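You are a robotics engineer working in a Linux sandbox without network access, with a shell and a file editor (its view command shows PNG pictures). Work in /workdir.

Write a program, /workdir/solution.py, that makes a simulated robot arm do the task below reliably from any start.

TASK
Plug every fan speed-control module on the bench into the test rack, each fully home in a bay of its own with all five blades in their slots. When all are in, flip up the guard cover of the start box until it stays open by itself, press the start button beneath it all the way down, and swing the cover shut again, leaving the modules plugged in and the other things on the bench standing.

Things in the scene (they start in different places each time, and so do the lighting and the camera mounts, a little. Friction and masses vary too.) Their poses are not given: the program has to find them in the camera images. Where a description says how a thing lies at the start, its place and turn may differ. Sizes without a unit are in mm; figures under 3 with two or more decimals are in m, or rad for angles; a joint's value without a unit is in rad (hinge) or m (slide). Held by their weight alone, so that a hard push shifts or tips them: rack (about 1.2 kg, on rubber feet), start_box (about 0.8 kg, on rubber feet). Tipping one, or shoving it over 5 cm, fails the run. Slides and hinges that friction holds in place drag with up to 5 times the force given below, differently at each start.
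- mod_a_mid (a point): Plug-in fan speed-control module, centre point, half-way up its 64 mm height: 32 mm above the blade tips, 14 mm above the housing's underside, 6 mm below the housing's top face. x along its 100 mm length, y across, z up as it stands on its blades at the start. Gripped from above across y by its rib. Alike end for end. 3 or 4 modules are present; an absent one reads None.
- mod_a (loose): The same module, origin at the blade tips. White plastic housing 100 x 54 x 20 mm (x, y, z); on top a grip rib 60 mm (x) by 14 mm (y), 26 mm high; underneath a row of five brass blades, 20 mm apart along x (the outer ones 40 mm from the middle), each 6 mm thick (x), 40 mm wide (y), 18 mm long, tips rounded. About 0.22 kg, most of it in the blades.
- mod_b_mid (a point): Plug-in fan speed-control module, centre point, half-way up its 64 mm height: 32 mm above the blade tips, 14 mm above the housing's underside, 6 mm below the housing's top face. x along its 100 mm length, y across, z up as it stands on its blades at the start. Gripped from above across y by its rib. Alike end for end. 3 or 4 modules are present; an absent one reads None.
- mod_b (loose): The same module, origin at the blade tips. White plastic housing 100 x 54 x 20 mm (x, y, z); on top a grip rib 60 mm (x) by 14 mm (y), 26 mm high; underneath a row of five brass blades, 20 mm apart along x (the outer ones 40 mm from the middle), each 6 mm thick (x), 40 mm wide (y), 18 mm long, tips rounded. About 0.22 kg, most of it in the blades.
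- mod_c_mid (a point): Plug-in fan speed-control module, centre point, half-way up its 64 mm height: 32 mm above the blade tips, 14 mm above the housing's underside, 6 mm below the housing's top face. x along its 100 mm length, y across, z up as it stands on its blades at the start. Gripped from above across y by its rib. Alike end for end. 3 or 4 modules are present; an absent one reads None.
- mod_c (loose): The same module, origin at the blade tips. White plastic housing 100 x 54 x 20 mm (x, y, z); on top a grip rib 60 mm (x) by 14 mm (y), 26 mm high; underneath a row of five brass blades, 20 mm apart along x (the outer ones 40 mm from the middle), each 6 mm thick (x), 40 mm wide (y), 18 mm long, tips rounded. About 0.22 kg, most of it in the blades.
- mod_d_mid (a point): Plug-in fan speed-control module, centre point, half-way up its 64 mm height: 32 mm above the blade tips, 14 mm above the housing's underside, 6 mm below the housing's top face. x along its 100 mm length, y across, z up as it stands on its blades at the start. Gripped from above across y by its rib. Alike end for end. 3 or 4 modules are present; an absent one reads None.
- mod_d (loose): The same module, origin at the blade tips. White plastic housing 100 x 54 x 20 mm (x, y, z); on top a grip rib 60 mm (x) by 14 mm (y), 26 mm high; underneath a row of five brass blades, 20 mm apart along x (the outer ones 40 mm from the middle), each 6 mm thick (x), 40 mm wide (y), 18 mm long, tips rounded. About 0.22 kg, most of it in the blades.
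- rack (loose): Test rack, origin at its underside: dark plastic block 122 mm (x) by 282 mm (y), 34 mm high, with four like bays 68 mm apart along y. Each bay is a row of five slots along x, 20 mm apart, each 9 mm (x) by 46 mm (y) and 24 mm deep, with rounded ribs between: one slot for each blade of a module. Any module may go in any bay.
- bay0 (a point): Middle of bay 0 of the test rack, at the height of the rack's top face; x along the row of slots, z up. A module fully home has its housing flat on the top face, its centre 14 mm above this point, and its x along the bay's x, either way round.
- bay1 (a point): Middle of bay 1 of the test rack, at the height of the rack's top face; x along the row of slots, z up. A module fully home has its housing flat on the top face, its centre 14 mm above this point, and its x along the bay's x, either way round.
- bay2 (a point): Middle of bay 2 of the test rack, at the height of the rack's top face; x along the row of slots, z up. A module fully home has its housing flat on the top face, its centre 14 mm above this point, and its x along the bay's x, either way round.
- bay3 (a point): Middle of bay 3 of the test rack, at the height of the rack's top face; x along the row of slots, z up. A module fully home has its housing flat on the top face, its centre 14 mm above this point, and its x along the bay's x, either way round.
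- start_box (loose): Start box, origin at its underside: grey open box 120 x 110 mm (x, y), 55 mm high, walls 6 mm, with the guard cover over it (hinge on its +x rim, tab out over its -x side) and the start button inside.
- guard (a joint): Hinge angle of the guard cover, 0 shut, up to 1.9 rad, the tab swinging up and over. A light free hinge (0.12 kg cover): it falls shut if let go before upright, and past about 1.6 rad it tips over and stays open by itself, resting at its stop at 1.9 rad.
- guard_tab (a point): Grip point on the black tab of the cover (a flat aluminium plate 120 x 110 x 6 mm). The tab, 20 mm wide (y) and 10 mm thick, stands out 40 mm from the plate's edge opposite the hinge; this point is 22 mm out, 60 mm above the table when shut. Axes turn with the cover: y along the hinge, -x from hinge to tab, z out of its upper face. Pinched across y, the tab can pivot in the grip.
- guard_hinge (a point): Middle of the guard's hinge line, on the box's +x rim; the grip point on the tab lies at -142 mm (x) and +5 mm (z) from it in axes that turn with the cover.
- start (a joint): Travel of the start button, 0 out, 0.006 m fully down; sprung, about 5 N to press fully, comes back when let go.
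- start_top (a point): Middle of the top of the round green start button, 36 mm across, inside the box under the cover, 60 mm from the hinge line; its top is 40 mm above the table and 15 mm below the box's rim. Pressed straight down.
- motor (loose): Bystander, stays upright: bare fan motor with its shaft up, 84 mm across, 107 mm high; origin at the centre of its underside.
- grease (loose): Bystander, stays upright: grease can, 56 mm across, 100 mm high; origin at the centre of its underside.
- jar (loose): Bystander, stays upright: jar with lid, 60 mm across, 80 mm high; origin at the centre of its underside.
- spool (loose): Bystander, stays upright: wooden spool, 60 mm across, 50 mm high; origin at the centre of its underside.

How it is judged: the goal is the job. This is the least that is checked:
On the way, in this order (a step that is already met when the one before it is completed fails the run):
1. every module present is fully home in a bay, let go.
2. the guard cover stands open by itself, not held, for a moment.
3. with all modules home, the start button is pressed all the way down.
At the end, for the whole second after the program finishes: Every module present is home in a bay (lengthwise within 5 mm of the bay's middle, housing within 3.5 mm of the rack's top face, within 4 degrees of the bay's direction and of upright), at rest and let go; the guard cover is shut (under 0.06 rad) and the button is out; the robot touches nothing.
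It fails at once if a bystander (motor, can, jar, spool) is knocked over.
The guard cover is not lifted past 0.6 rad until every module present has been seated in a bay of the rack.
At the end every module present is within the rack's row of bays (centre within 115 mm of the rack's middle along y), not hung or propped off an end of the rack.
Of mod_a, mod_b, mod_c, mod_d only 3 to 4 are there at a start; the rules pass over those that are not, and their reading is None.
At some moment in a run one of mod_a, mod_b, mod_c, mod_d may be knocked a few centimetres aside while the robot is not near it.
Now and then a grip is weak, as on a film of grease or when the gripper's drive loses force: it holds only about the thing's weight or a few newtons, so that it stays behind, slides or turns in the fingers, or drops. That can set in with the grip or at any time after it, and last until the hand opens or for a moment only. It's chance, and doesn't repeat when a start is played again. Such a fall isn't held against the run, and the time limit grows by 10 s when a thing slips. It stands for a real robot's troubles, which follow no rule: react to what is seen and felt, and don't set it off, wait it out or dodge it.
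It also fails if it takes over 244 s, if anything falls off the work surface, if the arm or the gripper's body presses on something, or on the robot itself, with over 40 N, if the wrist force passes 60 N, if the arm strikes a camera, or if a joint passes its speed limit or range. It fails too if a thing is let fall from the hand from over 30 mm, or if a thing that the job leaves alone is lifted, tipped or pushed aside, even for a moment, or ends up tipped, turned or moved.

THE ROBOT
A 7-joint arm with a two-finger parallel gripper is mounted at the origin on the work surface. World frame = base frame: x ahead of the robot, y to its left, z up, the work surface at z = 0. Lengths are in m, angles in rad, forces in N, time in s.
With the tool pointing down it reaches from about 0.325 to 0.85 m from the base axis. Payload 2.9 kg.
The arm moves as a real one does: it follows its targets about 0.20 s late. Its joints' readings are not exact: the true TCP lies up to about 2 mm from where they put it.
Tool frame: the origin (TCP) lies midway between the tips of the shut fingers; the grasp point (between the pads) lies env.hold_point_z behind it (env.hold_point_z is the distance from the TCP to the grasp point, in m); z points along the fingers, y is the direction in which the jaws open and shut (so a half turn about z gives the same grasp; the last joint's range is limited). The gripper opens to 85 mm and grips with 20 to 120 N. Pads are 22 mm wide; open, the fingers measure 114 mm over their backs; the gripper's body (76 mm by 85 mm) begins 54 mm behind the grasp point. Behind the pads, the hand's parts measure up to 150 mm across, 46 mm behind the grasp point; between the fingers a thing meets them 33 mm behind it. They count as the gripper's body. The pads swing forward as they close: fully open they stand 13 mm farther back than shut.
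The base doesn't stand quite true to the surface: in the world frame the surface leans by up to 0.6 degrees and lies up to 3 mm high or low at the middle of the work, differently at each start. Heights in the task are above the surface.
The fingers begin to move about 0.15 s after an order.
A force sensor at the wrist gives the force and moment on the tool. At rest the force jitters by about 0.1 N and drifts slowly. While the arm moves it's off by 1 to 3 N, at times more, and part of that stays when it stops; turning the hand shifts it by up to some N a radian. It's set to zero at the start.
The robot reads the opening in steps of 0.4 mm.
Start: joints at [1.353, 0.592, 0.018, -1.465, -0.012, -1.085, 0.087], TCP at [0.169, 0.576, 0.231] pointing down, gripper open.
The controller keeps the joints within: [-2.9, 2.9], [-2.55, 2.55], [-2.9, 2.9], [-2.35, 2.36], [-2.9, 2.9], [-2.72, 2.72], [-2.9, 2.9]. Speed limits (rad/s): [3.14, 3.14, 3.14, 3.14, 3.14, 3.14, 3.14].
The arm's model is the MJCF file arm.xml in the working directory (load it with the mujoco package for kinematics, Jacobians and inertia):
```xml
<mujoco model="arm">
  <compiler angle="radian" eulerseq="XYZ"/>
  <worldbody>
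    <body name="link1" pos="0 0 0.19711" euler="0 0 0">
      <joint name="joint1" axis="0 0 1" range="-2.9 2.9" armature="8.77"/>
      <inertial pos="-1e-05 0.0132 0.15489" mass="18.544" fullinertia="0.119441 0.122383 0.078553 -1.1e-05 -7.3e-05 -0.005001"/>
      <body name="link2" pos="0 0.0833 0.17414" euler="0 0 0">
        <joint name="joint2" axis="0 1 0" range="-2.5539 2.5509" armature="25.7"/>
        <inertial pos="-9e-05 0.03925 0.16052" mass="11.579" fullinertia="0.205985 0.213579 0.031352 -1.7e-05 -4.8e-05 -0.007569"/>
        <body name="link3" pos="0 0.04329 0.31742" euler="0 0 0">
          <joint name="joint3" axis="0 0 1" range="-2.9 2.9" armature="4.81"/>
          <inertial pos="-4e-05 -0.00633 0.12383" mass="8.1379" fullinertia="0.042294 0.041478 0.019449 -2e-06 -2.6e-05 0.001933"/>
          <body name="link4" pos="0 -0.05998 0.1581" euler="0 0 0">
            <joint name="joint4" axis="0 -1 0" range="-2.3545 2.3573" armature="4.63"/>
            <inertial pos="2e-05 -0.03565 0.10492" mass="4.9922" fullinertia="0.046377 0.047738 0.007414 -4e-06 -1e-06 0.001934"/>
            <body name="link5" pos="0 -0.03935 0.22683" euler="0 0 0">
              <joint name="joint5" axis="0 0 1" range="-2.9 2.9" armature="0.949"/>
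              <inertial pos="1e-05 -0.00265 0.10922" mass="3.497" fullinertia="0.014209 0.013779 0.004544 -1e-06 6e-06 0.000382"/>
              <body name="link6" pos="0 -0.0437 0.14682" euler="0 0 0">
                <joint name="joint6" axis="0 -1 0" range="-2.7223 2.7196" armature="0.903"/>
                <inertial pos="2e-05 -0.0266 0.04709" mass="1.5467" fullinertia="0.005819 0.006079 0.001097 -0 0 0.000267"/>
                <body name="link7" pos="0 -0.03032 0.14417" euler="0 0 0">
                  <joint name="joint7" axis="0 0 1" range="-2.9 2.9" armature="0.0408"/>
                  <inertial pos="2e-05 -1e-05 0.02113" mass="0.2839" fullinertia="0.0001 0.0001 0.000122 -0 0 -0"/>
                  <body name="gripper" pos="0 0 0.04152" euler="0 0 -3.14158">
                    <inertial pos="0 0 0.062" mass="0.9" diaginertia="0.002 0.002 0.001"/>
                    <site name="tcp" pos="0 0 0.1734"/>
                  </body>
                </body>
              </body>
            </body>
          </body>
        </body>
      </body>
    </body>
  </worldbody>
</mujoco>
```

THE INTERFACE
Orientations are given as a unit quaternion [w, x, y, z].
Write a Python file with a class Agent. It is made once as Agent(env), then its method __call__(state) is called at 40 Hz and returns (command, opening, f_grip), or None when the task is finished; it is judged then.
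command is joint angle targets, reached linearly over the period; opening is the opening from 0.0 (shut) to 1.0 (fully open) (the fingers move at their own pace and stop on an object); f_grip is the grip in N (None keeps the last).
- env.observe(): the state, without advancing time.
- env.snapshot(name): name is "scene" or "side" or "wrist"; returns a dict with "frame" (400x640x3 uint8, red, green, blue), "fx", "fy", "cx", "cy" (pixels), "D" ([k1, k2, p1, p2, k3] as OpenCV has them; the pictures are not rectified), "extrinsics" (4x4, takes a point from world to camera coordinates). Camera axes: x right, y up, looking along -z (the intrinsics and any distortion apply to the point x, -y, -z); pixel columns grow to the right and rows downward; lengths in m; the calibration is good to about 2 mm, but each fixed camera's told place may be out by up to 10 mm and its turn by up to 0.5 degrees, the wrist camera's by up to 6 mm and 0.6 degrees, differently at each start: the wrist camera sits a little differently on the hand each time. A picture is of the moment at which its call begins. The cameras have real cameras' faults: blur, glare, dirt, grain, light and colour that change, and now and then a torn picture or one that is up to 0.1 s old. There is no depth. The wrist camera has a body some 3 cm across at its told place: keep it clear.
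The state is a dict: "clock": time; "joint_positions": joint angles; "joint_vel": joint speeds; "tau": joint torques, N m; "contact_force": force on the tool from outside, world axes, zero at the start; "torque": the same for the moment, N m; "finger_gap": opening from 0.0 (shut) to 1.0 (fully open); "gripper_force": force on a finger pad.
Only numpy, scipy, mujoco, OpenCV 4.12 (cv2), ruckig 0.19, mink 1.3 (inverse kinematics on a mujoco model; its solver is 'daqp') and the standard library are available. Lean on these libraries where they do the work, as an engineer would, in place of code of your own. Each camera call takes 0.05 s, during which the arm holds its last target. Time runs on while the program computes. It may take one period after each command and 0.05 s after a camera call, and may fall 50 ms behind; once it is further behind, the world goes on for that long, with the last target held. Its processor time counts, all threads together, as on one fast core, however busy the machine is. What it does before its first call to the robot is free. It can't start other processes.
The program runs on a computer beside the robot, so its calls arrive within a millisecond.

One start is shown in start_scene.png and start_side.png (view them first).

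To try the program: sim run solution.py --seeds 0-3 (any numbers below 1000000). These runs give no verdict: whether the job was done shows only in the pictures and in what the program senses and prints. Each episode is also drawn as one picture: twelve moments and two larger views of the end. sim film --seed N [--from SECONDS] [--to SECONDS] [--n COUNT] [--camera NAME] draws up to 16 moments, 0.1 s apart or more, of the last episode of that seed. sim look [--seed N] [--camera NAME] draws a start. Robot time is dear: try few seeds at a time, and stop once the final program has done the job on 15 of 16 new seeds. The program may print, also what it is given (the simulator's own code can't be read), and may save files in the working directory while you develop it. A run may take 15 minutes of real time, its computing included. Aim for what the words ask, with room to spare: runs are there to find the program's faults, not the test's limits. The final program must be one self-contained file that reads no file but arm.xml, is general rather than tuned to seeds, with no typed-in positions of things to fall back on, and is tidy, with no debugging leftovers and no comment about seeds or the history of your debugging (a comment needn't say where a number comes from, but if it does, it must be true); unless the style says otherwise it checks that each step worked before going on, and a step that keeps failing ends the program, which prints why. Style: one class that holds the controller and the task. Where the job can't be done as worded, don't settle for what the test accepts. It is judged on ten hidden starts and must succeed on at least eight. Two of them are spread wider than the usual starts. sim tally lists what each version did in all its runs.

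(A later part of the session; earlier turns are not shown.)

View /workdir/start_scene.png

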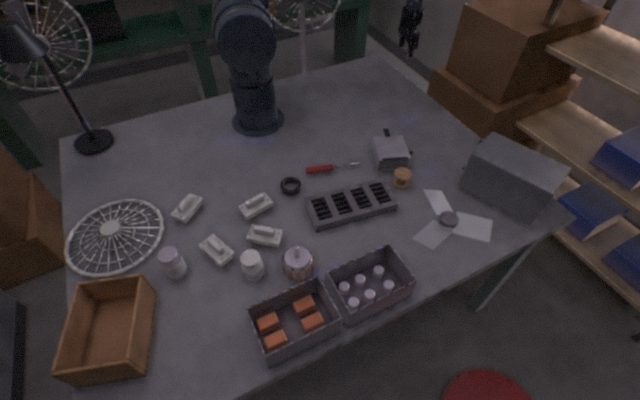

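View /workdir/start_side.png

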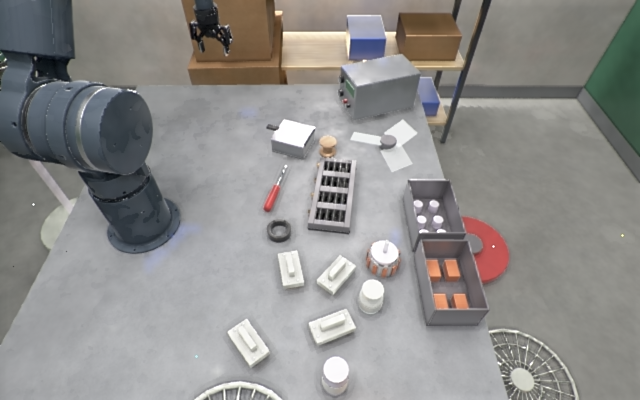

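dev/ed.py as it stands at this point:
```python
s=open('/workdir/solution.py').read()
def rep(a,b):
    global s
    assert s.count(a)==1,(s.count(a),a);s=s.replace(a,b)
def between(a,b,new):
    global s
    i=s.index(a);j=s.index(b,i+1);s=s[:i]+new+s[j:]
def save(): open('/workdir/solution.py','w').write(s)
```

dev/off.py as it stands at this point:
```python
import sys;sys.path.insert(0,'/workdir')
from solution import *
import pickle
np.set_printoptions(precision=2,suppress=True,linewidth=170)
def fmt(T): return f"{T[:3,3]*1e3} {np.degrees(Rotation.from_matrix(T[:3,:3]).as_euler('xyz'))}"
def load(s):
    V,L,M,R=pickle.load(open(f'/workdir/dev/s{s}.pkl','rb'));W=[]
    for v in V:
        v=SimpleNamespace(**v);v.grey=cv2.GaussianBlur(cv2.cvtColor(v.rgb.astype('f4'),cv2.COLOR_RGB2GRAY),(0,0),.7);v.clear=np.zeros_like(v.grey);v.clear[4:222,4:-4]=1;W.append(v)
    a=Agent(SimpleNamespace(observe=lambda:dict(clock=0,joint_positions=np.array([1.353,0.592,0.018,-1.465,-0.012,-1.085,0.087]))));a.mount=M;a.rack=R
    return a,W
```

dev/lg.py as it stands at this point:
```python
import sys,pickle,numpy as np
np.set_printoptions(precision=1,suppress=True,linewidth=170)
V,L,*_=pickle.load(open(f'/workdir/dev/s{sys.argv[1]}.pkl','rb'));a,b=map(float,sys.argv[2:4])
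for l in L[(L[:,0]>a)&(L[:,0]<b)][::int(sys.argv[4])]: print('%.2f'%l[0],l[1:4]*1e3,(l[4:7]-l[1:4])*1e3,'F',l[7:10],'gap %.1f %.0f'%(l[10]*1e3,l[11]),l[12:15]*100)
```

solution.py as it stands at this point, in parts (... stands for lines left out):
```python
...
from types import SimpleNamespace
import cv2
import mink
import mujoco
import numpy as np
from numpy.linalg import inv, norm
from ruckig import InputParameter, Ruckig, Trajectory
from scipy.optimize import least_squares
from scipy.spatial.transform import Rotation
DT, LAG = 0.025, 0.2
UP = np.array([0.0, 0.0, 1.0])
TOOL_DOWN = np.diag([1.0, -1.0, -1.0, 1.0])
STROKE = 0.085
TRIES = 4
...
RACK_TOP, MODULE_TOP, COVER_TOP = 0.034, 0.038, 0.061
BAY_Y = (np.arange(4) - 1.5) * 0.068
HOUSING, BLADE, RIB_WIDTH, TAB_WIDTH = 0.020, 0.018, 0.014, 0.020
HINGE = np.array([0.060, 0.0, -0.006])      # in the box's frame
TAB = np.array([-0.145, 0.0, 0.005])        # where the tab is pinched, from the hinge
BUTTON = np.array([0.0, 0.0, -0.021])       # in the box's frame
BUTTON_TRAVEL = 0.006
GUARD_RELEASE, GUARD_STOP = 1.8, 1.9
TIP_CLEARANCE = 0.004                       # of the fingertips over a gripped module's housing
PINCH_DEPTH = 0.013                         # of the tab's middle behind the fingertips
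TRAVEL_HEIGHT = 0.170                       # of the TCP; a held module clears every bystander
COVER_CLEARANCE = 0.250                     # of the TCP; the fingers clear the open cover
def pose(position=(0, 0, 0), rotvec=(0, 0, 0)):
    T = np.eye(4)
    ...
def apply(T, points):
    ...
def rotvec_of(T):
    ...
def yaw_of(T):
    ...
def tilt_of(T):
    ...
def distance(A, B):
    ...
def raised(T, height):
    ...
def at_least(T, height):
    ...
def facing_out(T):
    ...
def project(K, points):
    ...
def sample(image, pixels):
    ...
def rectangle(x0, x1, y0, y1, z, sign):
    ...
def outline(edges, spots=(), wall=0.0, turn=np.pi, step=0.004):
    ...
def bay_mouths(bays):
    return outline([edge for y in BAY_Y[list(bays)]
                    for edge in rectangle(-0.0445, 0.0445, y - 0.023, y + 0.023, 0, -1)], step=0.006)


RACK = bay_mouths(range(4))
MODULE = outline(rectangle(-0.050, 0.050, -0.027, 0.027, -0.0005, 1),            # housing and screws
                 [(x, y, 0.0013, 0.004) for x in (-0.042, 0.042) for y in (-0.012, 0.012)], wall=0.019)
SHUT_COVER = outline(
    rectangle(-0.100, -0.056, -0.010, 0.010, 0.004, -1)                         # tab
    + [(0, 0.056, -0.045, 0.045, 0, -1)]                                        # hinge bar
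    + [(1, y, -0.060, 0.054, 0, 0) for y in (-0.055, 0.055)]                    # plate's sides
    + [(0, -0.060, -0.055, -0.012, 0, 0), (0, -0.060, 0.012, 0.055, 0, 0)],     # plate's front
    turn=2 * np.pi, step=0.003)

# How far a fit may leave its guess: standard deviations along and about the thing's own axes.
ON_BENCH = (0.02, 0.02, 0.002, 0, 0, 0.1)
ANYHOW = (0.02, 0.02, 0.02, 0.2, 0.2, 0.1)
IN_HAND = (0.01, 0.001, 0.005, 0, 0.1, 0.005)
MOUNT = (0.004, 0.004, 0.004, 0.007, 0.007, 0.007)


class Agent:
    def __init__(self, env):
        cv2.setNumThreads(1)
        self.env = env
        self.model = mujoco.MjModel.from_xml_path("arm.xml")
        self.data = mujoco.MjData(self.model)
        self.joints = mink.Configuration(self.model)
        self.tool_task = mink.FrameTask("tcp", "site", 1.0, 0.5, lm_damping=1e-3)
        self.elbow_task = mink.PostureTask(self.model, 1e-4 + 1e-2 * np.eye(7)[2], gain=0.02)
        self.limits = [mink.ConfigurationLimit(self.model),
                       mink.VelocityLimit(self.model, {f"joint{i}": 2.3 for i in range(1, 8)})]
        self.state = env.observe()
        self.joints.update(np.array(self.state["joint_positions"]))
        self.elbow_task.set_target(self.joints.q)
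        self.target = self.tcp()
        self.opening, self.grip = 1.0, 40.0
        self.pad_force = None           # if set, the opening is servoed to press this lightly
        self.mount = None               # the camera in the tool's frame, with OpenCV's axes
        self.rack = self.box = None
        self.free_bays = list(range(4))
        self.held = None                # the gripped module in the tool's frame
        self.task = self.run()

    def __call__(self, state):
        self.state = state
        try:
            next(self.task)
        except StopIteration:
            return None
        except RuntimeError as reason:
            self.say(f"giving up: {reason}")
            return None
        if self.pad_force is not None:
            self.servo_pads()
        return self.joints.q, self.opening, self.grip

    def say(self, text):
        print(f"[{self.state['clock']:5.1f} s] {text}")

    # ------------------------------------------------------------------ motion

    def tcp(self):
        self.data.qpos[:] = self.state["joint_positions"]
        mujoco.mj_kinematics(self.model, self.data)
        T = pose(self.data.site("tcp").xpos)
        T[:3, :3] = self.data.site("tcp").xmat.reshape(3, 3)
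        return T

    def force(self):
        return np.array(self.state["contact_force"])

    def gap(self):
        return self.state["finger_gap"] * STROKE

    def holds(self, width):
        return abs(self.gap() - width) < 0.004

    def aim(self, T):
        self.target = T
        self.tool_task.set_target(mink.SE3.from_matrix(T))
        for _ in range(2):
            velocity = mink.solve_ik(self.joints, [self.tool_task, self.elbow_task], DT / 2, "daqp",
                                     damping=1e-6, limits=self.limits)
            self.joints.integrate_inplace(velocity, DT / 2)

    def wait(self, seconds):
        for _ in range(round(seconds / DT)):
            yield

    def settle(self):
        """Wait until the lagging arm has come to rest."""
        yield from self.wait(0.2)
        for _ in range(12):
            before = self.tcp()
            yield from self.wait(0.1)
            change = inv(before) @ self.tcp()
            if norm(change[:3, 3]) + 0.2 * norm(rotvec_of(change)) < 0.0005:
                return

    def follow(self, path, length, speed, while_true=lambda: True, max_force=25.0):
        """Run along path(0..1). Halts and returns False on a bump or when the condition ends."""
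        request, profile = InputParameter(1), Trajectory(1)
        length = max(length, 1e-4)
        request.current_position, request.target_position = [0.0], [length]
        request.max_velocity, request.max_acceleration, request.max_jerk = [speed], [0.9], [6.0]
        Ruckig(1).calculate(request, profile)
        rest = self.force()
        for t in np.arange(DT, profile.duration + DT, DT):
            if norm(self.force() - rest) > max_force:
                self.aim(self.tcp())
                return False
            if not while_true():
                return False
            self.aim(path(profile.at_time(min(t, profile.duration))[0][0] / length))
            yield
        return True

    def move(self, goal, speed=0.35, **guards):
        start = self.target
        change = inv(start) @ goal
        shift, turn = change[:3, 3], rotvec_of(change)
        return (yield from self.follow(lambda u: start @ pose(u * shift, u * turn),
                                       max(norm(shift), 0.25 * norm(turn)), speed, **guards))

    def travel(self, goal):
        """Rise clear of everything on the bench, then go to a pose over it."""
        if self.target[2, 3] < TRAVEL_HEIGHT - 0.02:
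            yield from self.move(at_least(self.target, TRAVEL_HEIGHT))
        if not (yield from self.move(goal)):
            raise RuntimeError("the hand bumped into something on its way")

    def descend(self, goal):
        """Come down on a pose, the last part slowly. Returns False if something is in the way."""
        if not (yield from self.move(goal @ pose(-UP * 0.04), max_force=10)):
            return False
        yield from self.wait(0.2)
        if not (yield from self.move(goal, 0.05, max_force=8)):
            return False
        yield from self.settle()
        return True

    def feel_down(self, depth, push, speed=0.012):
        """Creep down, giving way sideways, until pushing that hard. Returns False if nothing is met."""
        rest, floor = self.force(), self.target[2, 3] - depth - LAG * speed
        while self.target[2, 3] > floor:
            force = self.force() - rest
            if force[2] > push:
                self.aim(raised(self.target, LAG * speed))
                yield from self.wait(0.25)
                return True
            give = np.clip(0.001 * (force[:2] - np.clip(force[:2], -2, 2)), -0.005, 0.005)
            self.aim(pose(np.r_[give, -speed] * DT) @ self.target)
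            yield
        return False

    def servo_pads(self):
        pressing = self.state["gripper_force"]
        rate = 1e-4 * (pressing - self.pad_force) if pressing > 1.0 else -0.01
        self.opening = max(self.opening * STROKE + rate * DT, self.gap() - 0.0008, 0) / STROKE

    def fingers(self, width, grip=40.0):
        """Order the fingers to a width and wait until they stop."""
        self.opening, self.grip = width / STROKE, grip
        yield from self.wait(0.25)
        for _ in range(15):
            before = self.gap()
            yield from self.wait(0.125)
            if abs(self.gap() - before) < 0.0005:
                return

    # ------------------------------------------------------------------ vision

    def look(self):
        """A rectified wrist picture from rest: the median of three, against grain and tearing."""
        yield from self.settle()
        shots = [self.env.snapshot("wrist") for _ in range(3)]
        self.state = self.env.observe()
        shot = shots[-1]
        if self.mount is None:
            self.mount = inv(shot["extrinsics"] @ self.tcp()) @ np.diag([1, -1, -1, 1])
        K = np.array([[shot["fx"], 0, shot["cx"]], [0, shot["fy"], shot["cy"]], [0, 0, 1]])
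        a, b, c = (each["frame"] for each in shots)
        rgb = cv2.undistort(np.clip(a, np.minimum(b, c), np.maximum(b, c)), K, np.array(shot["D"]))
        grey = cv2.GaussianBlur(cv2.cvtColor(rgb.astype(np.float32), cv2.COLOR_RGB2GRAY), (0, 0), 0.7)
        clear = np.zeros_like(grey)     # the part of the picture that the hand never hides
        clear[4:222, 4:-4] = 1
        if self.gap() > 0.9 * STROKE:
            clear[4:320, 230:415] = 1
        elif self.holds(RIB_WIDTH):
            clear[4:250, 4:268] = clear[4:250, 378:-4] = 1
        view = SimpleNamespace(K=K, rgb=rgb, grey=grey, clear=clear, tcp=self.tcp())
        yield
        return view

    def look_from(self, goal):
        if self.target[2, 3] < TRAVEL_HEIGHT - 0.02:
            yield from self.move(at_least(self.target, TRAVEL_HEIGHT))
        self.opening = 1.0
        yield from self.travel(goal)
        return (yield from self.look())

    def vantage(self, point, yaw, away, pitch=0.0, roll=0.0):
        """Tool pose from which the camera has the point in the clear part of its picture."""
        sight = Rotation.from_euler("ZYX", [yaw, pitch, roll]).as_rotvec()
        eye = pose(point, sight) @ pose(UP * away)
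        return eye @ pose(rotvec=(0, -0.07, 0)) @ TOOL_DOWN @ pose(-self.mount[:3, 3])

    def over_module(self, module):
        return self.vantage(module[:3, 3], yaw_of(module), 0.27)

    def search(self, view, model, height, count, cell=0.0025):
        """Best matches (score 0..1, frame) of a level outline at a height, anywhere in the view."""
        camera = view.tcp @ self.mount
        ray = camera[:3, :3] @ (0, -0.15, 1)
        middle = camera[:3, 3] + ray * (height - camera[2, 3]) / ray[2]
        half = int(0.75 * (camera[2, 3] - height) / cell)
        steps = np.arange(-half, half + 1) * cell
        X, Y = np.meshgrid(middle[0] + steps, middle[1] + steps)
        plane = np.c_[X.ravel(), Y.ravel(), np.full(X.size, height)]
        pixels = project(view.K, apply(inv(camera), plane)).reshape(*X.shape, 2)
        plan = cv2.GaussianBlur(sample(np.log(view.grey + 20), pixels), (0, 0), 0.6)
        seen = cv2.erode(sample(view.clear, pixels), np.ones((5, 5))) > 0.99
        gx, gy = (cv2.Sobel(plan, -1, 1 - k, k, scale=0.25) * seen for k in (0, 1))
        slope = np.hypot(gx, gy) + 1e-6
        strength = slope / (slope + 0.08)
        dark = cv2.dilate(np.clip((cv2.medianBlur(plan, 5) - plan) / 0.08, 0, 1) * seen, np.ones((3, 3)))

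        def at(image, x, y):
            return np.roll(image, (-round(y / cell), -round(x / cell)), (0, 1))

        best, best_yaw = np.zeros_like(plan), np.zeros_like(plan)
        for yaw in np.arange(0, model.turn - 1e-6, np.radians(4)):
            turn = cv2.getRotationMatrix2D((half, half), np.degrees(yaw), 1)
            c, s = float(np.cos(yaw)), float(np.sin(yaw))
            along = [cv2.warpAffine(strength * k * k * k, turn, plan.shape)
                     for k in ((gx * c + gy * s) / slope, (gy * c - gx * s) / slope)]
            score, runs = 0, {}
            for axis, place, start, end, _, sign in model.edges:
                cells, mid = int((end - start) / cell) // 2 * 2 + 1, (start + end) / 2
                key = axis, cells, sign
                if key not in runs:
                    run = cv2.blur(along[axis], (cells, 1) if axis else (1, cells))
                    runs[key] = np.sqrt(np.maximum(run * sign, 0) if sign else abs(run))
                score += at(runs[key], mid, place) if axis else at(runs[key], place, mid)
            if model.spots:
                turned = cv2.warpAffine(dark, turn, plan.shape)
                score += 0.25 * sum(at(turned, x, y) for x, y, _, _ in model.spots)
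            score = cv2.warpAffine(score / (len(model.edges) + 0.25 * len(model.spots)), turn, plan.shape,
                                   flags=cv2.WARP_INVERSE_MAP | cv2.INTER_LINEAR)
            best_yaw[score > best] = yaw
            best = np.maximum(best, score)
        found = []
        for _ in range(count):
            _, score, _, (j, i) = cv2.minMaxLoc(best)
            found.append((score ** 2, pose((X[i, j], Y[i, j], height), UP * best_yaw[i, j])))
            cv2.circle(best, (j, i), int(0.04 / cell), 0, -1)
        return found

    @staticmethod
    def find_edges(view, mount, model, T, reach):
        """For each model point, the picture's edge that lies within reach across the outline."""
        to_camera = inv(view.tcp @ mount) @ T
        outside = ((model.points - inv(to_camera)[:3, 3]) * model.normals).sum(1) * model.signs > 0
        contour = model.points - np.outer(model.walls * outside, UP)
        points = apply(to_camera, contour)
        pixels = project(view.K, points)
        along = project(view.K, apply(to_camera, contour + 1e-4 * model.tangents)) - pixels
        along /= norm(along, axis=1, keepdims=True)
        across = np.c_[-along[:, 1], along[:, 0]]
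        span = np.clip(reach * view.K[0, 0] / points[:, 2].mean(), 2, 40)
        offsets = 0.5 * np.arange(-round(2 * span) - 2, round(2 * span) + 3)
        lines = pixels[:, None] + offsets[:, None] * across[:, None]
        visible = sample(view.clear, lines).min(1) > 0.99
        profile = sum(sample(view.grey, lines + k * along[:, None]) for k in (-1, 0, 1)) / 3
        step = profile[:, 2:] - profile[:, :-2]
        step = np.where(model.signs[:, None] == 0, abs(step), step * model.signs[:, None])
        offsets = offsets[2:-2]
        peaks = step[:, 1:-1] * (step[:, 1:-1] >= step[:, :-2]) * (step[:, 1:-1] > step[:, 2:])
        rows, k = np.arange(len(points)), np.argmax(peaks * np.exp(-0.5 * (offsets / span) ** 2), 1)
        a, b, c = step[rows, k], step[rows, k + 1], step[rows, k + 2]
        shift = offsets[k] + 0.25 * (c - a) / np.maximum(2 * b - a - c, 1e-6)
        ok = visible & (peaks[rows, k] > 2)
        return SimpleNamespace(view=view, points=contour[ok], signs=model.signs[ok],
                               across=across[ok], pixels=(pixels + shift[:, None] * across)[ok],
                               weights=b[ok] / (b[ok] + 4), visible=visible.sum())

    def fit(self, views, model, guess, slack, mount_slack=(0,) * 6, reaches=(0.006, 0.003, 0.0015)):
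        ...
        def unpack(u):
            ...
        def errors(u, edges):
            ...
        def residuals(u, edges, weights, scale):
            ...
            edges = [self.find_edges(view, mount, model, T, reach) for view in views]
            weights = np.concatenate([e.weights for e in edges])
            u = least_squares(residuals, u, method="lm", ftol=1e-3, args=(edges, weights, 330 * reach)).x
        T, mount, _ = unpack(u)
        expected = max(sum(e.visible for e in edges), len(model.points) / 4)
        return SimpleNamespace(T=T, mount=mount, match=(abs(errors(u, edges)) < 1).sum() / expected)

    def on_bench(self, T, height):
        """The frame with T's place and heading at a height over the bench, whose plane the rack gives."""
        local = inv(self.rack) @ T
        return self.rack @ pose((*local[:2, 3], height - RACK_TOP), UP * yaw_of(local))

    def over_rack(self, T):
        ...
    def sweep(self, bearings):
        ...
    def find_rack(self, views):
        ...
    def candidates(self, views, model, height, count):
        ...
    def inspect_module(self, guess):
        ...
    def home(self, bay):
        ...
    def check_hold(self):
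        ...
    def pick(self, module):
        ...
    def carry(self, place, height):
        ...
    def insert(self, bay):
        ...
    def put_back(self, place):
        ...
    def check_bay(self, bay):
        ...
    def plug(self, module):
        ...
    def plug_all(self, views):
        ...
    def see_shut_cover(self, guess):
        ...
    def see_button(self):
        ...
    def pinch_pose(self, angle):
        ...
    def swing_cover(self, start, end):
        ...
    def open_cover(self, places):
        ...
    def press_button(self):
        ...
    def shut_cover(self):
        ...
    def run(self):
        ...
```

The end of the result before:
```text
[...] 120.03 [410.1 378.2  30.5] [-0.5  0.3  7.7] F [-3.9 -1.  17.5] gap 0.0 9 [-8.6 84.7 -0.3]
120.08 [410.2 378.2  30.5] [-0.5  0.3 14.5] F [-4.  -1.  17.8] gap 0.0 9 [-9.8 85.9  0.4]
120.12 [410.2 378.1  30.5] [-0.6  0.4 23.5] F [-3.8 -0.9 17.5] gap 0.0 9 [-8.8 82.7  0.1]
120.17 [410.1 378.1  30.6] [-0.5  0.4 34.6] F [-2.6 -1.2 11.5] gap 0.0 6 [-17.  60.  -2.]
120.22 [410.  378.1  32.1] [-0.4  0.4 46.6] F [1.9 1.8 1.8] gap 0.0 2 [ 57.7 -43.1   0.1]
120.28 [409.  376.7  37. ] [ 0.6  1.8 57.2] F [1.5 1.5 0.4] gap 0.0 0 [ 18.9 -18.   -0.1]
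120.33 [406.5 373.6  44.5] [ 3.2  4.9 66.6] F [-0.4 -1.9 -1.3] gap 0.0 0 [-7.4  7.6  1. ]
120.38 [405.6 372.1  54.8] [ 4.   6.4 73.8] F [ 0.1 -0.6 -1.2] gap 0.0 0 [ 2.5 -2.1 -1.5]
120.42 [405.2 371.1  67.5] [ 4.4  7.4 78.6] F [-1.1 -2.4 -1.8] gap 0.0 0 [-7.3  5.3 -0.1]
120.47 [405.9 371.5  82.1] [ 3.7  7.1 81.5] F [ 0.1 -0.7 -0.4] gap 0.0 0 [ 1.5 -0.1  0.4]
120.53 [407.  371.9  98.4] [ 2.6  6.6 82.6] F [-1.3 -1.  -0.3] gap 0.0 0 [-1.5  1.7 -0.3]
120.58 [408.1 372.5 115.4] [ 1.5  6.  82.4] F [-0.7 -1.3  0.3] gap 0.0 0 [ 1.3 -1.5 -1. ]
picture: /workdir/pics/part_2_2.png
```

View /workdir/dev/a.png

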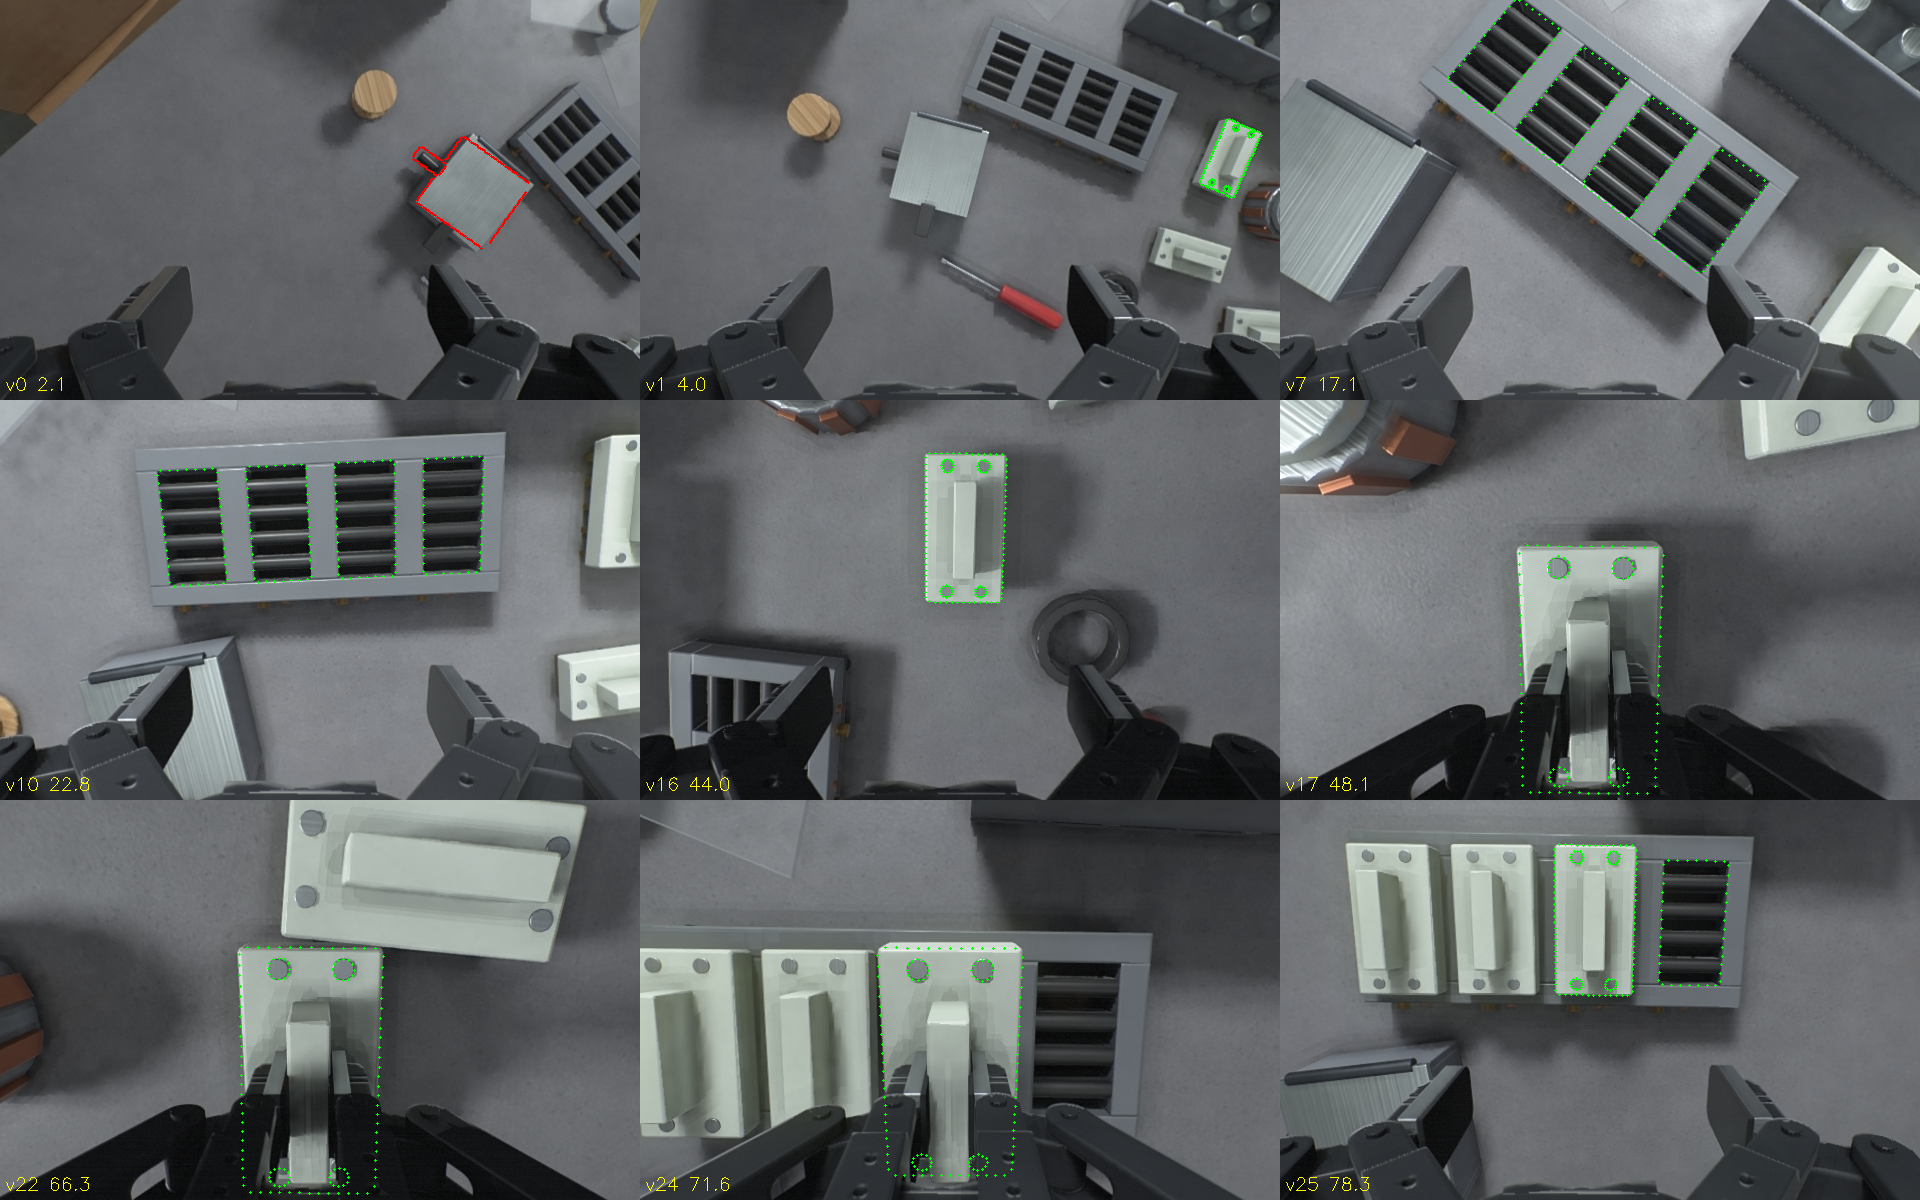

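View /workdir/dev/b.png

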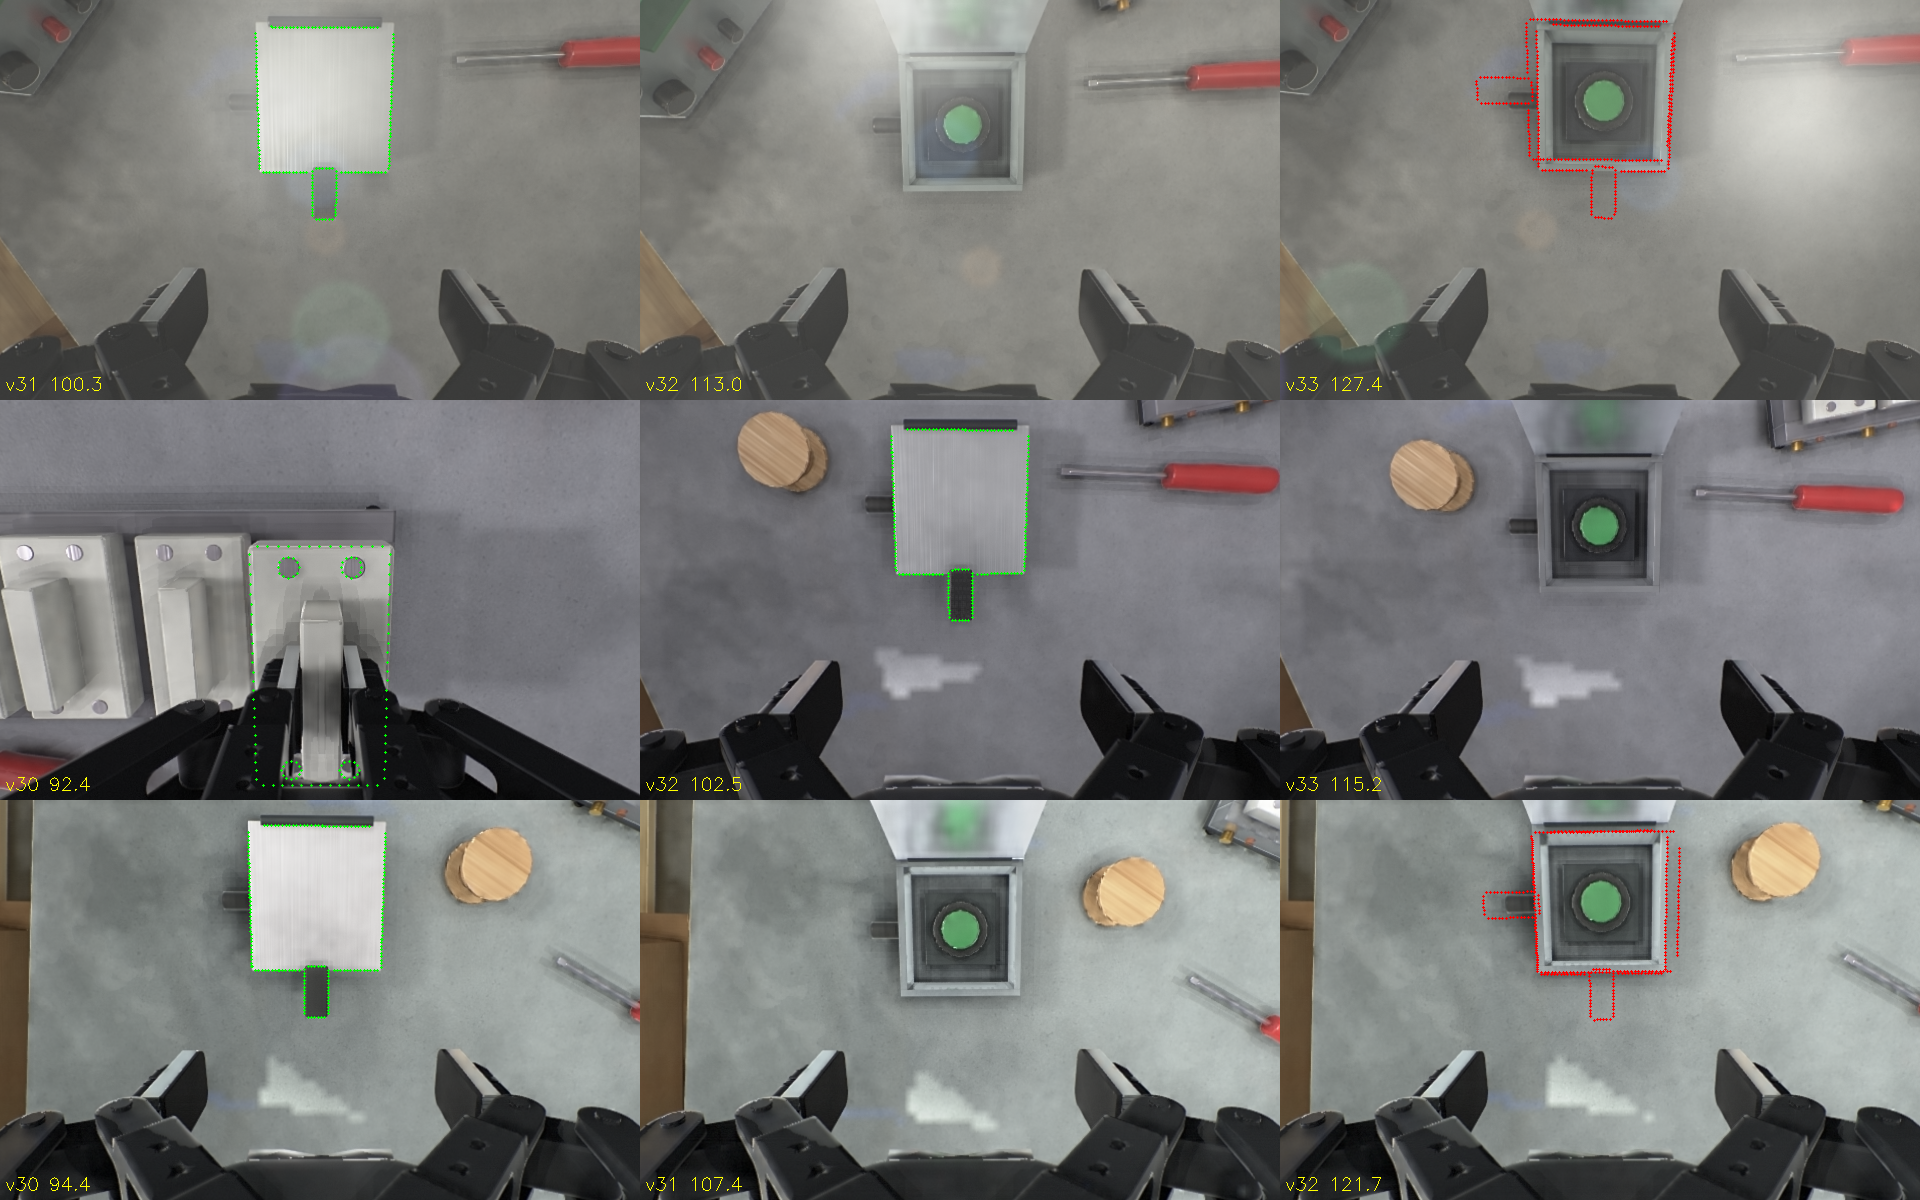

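```bash
cd /workdir/dev; python - <<'E'
from ed import *
between('    def fit(','    def on_bench','''    def fit(self, views, model, guess, slack, calibrate=False, reaches=(0.006, 0.003, 0.0015)):
        """Robust fit of an outline to the views' edges; the match is the share of it found there.

        To calibrate, the camera's mount is fitted too, and the arm's small error in each view.
        """
        sigma = np.r_[0.3, slack,                   # first: how far bright bleeds into dark, in pixels
                      calibrate * np.r_[MOUNT_ERROR, np.tile(ARM_ERROR, len(views))]]
        free = sigma > 0

        def unpack(u):
            x = np.zeros(len(sigma))
            x[free] = u * sigma[free]
            thing, mount, *arm = (pose(each[:3], each[3:]) for each in x[1:].reshape(-1, 6))
            return SimpleNamespace(bleed=x[0], T=guess @ thing, mount=self.mount @ mount, to_cameras=[
                inv(view.tcp @ error @ self.mount @ mount) @ guess @ thing for view, error in zip(views, arm)])

        def errors(u, edges):
            now = unpack(u)
            return np.concatenate([
                ((project(view.K, apply(T, e.points)) - e.pixels) * e.across).sum(1) + now.bleed * e.signs
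                for view, T, e in zip(views, now.to_cameras, edges)])

        def residuals(u, edges, weights, scale):
            r = errors(u, edges) / scale
            return np.r_[weights * scale * np.sign(r) * np.sqrt(np.log1p(r * r)), u]

        u = np.zeros(free.sum())
        for reach in reaches:
            edges = [self.find_edges(view, model, T, reach) for view, T in zip(views, unpack(u).to_cameras)]
            weights = np.concatenate([e.weights for e in edges])
            u = least_squares(residuals, u, method="lm", ftol=1e-3, args=(edges, weights, 330 * reach)).x
        result = unpack(u)
        expected = max(sum(e.visible for e in edges), len(model.points) / 4)
        result.match = (abs(errors(u, edges)) < 1).sum() / expected
        return result

''')
rep('def find_edges(view, mount, model, T, reach)','def find_edges(view, model, to_camera, reach)')
rep('        to_camera = inv(view.tcp @ mount) @ T\n','')
rep('MOUNT = (0.004, 0.004, 0.004, 0.007, 0.007, 0.007)','MOUNT_ERROR = (0.003, 0.003, 0.003, 0.005, 0.005, 0.005)\nARM_ERROR = (0.0007, 0.0007, 0.0007, 0.001, 0.001, 0.001)')
save()
E
cat > t4.py <<'E'
from off import *
import time
M0=pose((.06548,.00006,-.14215));M0[:3,:3]=Rotation.from_matrix(np.array([[0.0001,0.9662,0.2577],[1,-0.0002,0.0002],[0.0002,0.2577,-0.9662]])@np.diag([1,-1,-1])).as_matrix()
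for s in (1,2,3,4,5):
  a,V=load(s)
  for new in (0,1):
    if new:
        a.mount=M0;t=time.time();r=a.fit(V[5:11],RACK,a.rack,(0.02, 0.02, 0.004, 0.01, 0.01, 0.1),True,(0.012, 0.008, 0.004, 0.002));a.mount=r.mount;a.rack=r.T;print(r.match,time.time()-t)
    print(s,'mount',fmt(inv(M0)@a.mount),'rack',fmt(a.rack))
    for i,b in((10,[0,1,2,3]),(14,[1,2]),(15,[0,1,2]),(19,[0,1]),(20,[0,1])):
        r=a.fit([V[i]],bay_mouths(b),a.rack,(.005,.005,.003,0,0,.02));print('    ',i,fmt(inv(a.rack)@r.T),'%.2f'%r.match)
    r=a.fit([V[14]],MODULE,V[14].tcp@TOOL_DOWN@pose(-UP*.004),(.01,.003,.005,0,0,.02));print('     hand',fmt(TOOL_DOWN@inv(V[14].tcp)@r.T))
E
cd ..; python dev/t4.py; python dev/lg.py 1 35.2 40 5
```

```text
1 mount [ 2.7  -4.2   2.58] [-0.11  0.74 -0.87] rack [668.11 136.84  28.71] [0.01 0.18 3.66]
     10 [-2.07  0.45  0.03] [ 0.    0.   -0.19] 0.99
     14 [ 0.42 -1.04 -0.04] [ 0.    0.   -0.23] 1.00
     15 [0.01 0.66 1.3 ] [ 0.    0.   -0.06] 0.97
     19 [-1.52 -0.74  0.91] [ 0.    0.   -0.15] 1.00
     20 [0.08 0.41 1.05] [ 0.    0.   -0.12] 0.95
     hand [-1.13 -0.3  -6.03] [0.   0.   0.59]
0.9750593824228029 0.5522089004516602
1 mount [ 4.3  -2.78  2.31] [0.1  0.21 0.09] rack [665.95 137.25  29.31] [0.12 0.22 2.35]
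     10 [-0.11  0.21 -0.06] [0.   0.   0.06] 0.99
     14 [ 0.18 -0.96 -0.69] [ 0.  0. -0.] 1.00
     15 [0.11 0.04 0.08] [0.   0.   0.16] 0.97
     19 [-0.53 -0.61 -0.08] [0.   0.   0.12] 1.00
     20 [ 1.43 -0.05  0.33] [0.  0.  0.1] 0.95
     hand [-1.75 -0.03 -5.37] [ 0.    0.   -0.32]
2 mount [-1.08 -4.34 -0.65] [-0.04  0.03 -0.06] rack [536.73  70.28  31.35] [  0.66  -0.21 -12.71]
     10 [-0.18  0.14  0.18] [0. 0. 0.] 1.00
     14 [-0.49  0.27  0.36] [ 0.    0.   -0.02] 0.98
     15 [-0.43  0.57  0.99] [0.   0.   0.01] 0.97
     19 [-0.4   0.38  1.11] [0.   0.   0.04] 0.98
     20 [-0.41  0.42  0.92] [0.   0.   0.07] 0.99
     hand [-0.62  0.71 -4.33] [-0.    0.   -0.11]
0.9940688018979834 0.36411118507385254
2 mount [-0.56 -3.81 -0.55] [ 0.04 -0.08 -0.01] rack [536.44  70.36  31.33] [  0.56  -0.17 -12.8 ]
     10 [0.04 0.19 0.19] [0.   0.   0.02] 1.00
     14 [-0.59  0.04 -0.09] [ 0.    0.   -0.01] 0.98
     15 [-0.38  0.41  0.47] [0.   0.   0.01] 0.97
     19 [-0.41  0.14  0.55] [0.   0.   0.05] 0.98
     20 [-0.23  0.3   0.47] [0.   0.   0.07] 0.99
     hand [-0.94  0.49 -4.35] [-0.    0.   -0.15]
3 mount [-1.02 -1.31  5.05] [0.02 0.44 0.18] rack [489.78  48.09  27.63] [ 0.45 -0.44 -4.26]
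     10 [-0.09  0.28  0.16] [-0.    0.    0.11] 1.00
     14 [-0.26  0.29  0.24] [0.   0.   0.24] 1.00
     15 [-0.16  0.99  1.06] [0.   0.   0.13] 0.99
     19 [-0.62  0.99  0.18] [0.   0.   0.29] 1.00
     20 [-0.19  0.42  0.45] [0.  0.  0.1] 0.98
     hand [-0.72  0.47 -5.36] [ 0.    0.   -0.11]
0.9845238095238096 0.4563286304473877
3 mount [-0.05 -0.78  3.62] [0.03 0.25 0.09] rack [489.15  48.37  29.06] [ 0.43 -0.56 -4.12]
     10 [0.33 0.25 0.19] [-0.    0.    0.02] 1.00
     14 [ 0.29 -0.37 -0.45] [0.   0.   0.17] 1.00
     15 [0.38 0.65 0.26] [-0.    0.    0.03] 1.00
     19 [-0.15  0.34 -0.48] [-0.    0.    0.22] 1.00
     20 [ 0.25  0.19 -0.04] [-0.    0.    0.03] 0.98
     hand [-0.84 -0.01 -3.86] [ 0.    0.   -0.09]
4 mount [ 0.51  2.09 -3.5 ] [ 0.02  0.2  -0.14] rack [612.3  101.76  34.53] [  0.16   0.07 -12.22]
     10 [ 0.41  0.06 -0.09] [-0.    0.    0.03] 0.99
     14 [ 1.56 -0.75 -0.38] [-0.    0.   -0.01] 1.00
     15 [1.36 0.61 0.91] [-0.    0.    0.02] 0.99
     19 [ 0.66 -0.94 -0.2 ] [-0.    0.    0.02] 0.98
     20 [0.61 0.13 0.06] [-0.    0.    0.08] 0.96
     hand [-0.51 -0.42 -4.27] [0.   0.   0.24]
0.9846517119244392 0.4199802875518799
4 mount [ 0.59  1.98 -2.91] [0.03 0.13 0.16] rack [612.7  101.78  33.91] [  0.03   0.2  -12.51]
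     10 [ 0.06  0.   -0.1 ] [0.   0.   0.02] 0.99
     14 [ 0.6  -0.7  -0.53] [ 0.  0. -0.] 1.00
     15 [0.53 0.39 0.54] [ 0.    0.   -0.01] 0.99
     19 [ 0.06 -0.87 -0.5 ] [0.   0.   0.04] 0.98
     20 [ 0.13 -0.01 -0.26] [0.   0.   0.04] 0.96
     hand [-0.53 -0.19 -4.87] [-0.    0.   -0.03]
5 mount [-1.24  4.33 -0.66] [-0.11  0.21 -0.41] rack [602.4  30.8  30.7] [  0.69   0.   -13.69]
35.22 [660.7 240.3 102.7] [ 0.3 -1.3 -0.1] F [-2.6 -0.3 -1.9] gap 12.7 69 [-2.7 -0.3 -0.7]
35.34 [660.9 240.1 102.8] [ 0.1 -1.1 -3.5] F [-2.5 -0.  -2. ] gap 12.7 69 [-2.3  0.3 -0.9]
35.47 [661.6 239.5 102.6] [ -0.6  -0.4 -14.3] F [-2.7  0.1 -1. ] gap 12.7 69 [-1.2  3.1 -1.2]
35.59 [662.1 239.4  96.4] [ -1.1  -0.4 -17.3] F [-2.6  0.2 -1.3] gap 12.7 69 [ 1.5 -1.3 -1.6]
35.72 [660.8 238.4  84.7] [ 0.2  0.7 -6.8] F [-2.5 -0.3 -1.8] gap 12.7 69 [-2.4 -0.4 -2. ]
35.84 [659.8 238.3  77.8] [1.2 0.8 0. ] F [-2.7  0.5 -2.7] gap 12.7 69 [ 0.5  2.8 -1.9]
35.97 [661.  238.4  77.8] [0.  0.7 0. ] F [-2.5 -0.  -1.4] gap 12.7 69 [-1.2 -2.5  0.1]
36.09 [661.  238.7  77.5] [0.  0.4 0.3] F [-2.8  0.2 -2.2] gap 12.7 69 [ 1.4  2.  -0.2]
36.22 [661.3 238.6  77.8] [-0.3  0.5 -1.1] F [-2.6  0.1 -1.9] gap 12.7 69 [-1.4 -1.1 -1.9]
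36.34 [661.5 238.8  77.7] [-0.5  0.3 -2.5] F [-2.6 -0.  -2. ] gap 12.7 69 [ 0.4  0.3 -1.7]
36.47 [661.8 239.   77.5] [-0.8  0.1 -3.8] F [-2.7 -0.1 -1.6] gap 12.7 69 [-0.6 -0.2 -1.6]
36.59 [661.3 238.7  75.7] [-0.3  0.4 -3.5] F [-3.  -0.2 -2. ] gap 12.7 69 [-1.9  0.3 -0.9]
36.72 [660.8 238.9  73.2] [ 0.2  0.2 -2.5] F [-2.4 -0.3 -1.9] gap 12.7 69 [-2.9 -0.2 -1.4]
36.84 [660.6 239.7  71.5] [ 0.4 -0.6 -2.4] F [-2.7  0.  -2.3] gap 12.7 69 [-0.5  0.8 -1.3]
36.97 [660.8 239.5  70.2] [ 0.2 -0.4 -2.6] F [-2.7  0.1 -1.5] gap 12.7 69 [ 0.4 -1.7 -0.7]
37.09 [661.4 239.7  69. ] [-0.4 -0.6 -2.9] F [-1.3 -0.2 -0.5] gap 12.7 69 [  2.4 -24.9  -2. ]
37.22 [661.7 239.9  67.7] [-0.7 -0.8 -3.1] F [ 0.4 -0.  -1.1] gap 12.7 69 [  2.5 -66.9  -5. ]
37.34 [661.7 239.7  66.1] [-0.5 -0.6 -2.9] F [ 1.3  0.5 -1.4] gap 12.7 69 [  3.6 -84.8  -6.3]
37.47 [661.2 239.6  64.3] [ 0.2 -0.5 -2.6] F [ 0.9  0.3 -1.2] gap 12.7 69 [  3.3 -77.8  -6.6]
37.59 [661.2 239.5  62.7] [ 0.4 -0.5 -2.6] F [ 1.   0.5 -1.1] gap 12.7 69 [  1.7 -79.3  -7.9]
37.72 [661.3 239.4  61.2] [ 0.6 -0.3 -2.5] F [ 0.7  0.5 -1.5] gap 12.7 69 [  7.3 -71.6  -6.8]
37.84 [661.3 239.2  59.6] [ 0.6 -0.1 -2.5] F [ 0.4 -0.1 -1.1] gap 12.7 69 [  3.3 -71.7  -7.7]
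37.97 [661.3 239.3  58.1] [ 0.7 -0.2 -2.4] F [ 0.3  0.3 -1.3] gap 12.7 69 [  4.7 -69.8  -6.8]
38.09 [661.3 239.3  56.4] [ 0.9 -0.2 -2.3] F [-0.   0.2 -1.5] gap 12.7 69 [  2.2 -65.1  -4. ]
38.22 [661.3 239.4  54.9] [ 0.9 -0.3 -2.3] F [ 0.1  0.1 -1.6] gap 12.7 69 [  2.8 -58.   -3.6]
38.34 [661.3 239.4  53.4] [ 1.  -0.3 -2.3] F [-0.2 -0.1 -1.4] gap 12.7 69 [  1.8 -48.9  -4.1]
38.47 [661.4 239.3  52.4] [ 1.  -0.3  0.2] F [-2.8 -0.2  5. ] gap 12.7 70 [15.6  7.7 -2. ]
38.59 [661.4 239.3  52.4] [ 0.9 -0.2  0.3] F [-4.4 -0.5 11. ] gap 12.7 71 [18.7 45.9 -4.2]
38.72 [661.4 239.4  52.4] [ 0.9 -0.3  0.3] F [-4.4 -0.4 10.8] gap 12.7 71 [17.8 42.5 -2.3]
38.84 [661.4 239.4  52.4] [ 0.9 -0.3  0.3] F [-4.4 -0.6 10.8] gap 12.7 71 [16.5 43.3 -1.5]
38.97 [661.3 238.9  51.7] [1.1 0.2 0.9] F [-1.8 -1.   1.1] gap 29.8 0 [-7.3 -5.4 -1.7]
39.09 [661.  239.6  51.7] [ 1.3 -0.5  1. ] F [-2.5  0.6  1.1] gap 39.8 0 [ 2.  -0.4 -1.1]
39.22 [661.  239.1  51.5] [ 1.4 -0.1  1.3] F [-2.7  0.5  0.8] gap 39.8 0 [ 1.   0.5 -1.1]
39.34 [661.5 238.4  51.7] [0.9 0.7 6.3] F [-2.4  0.2  0.8] gap 39.8 0 [-1.2 -1.  -1.6]
39.47 [661.4 238.3  51.6] [ 1.   0.8 24.7] F [-2.5  0.3  0.8] gap 39.8 0 [-0.1  0.5 -1.9]
39.59 [658.6 237.2  55. ] [ 3.8  1.9 51.3] F [-2.9  0.3 -2. ] gap 39.8 0 [-1.5  4.2  0.2]
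39.72 [660.  237.1  81. ] [ 2.3  1.9 57.2] F [-2.7  1.4  0. ] gap 39.8 0 [ 0.8 -1.3  0.5]
39.84 [663.4 238.1 114.7] [-1.   0.9 45.9] F [-3.2  0.6  1. ] gap 39.8 0 [ 1.2 -0.1 -0.2]
39.97 [664.4 238.1 143.6] [-2.1  0.9 25.7] F [-2.3 -0.4  1.2] gap 39.8 0 [-0.6  0.6 -1. ]
Traceback (most recent call last):
  File "/workdir/dev/t4.py", line 11, in <module>
    r=a.fit([V[i]],bay_mouths(b),a.rack,(.005,.005,.003,0,0,.02));print('    ',i,fmt(inv(a.rack)@r.T),'%.2f'%r.match)
             ~^^^
IndexError: list index out of range
```

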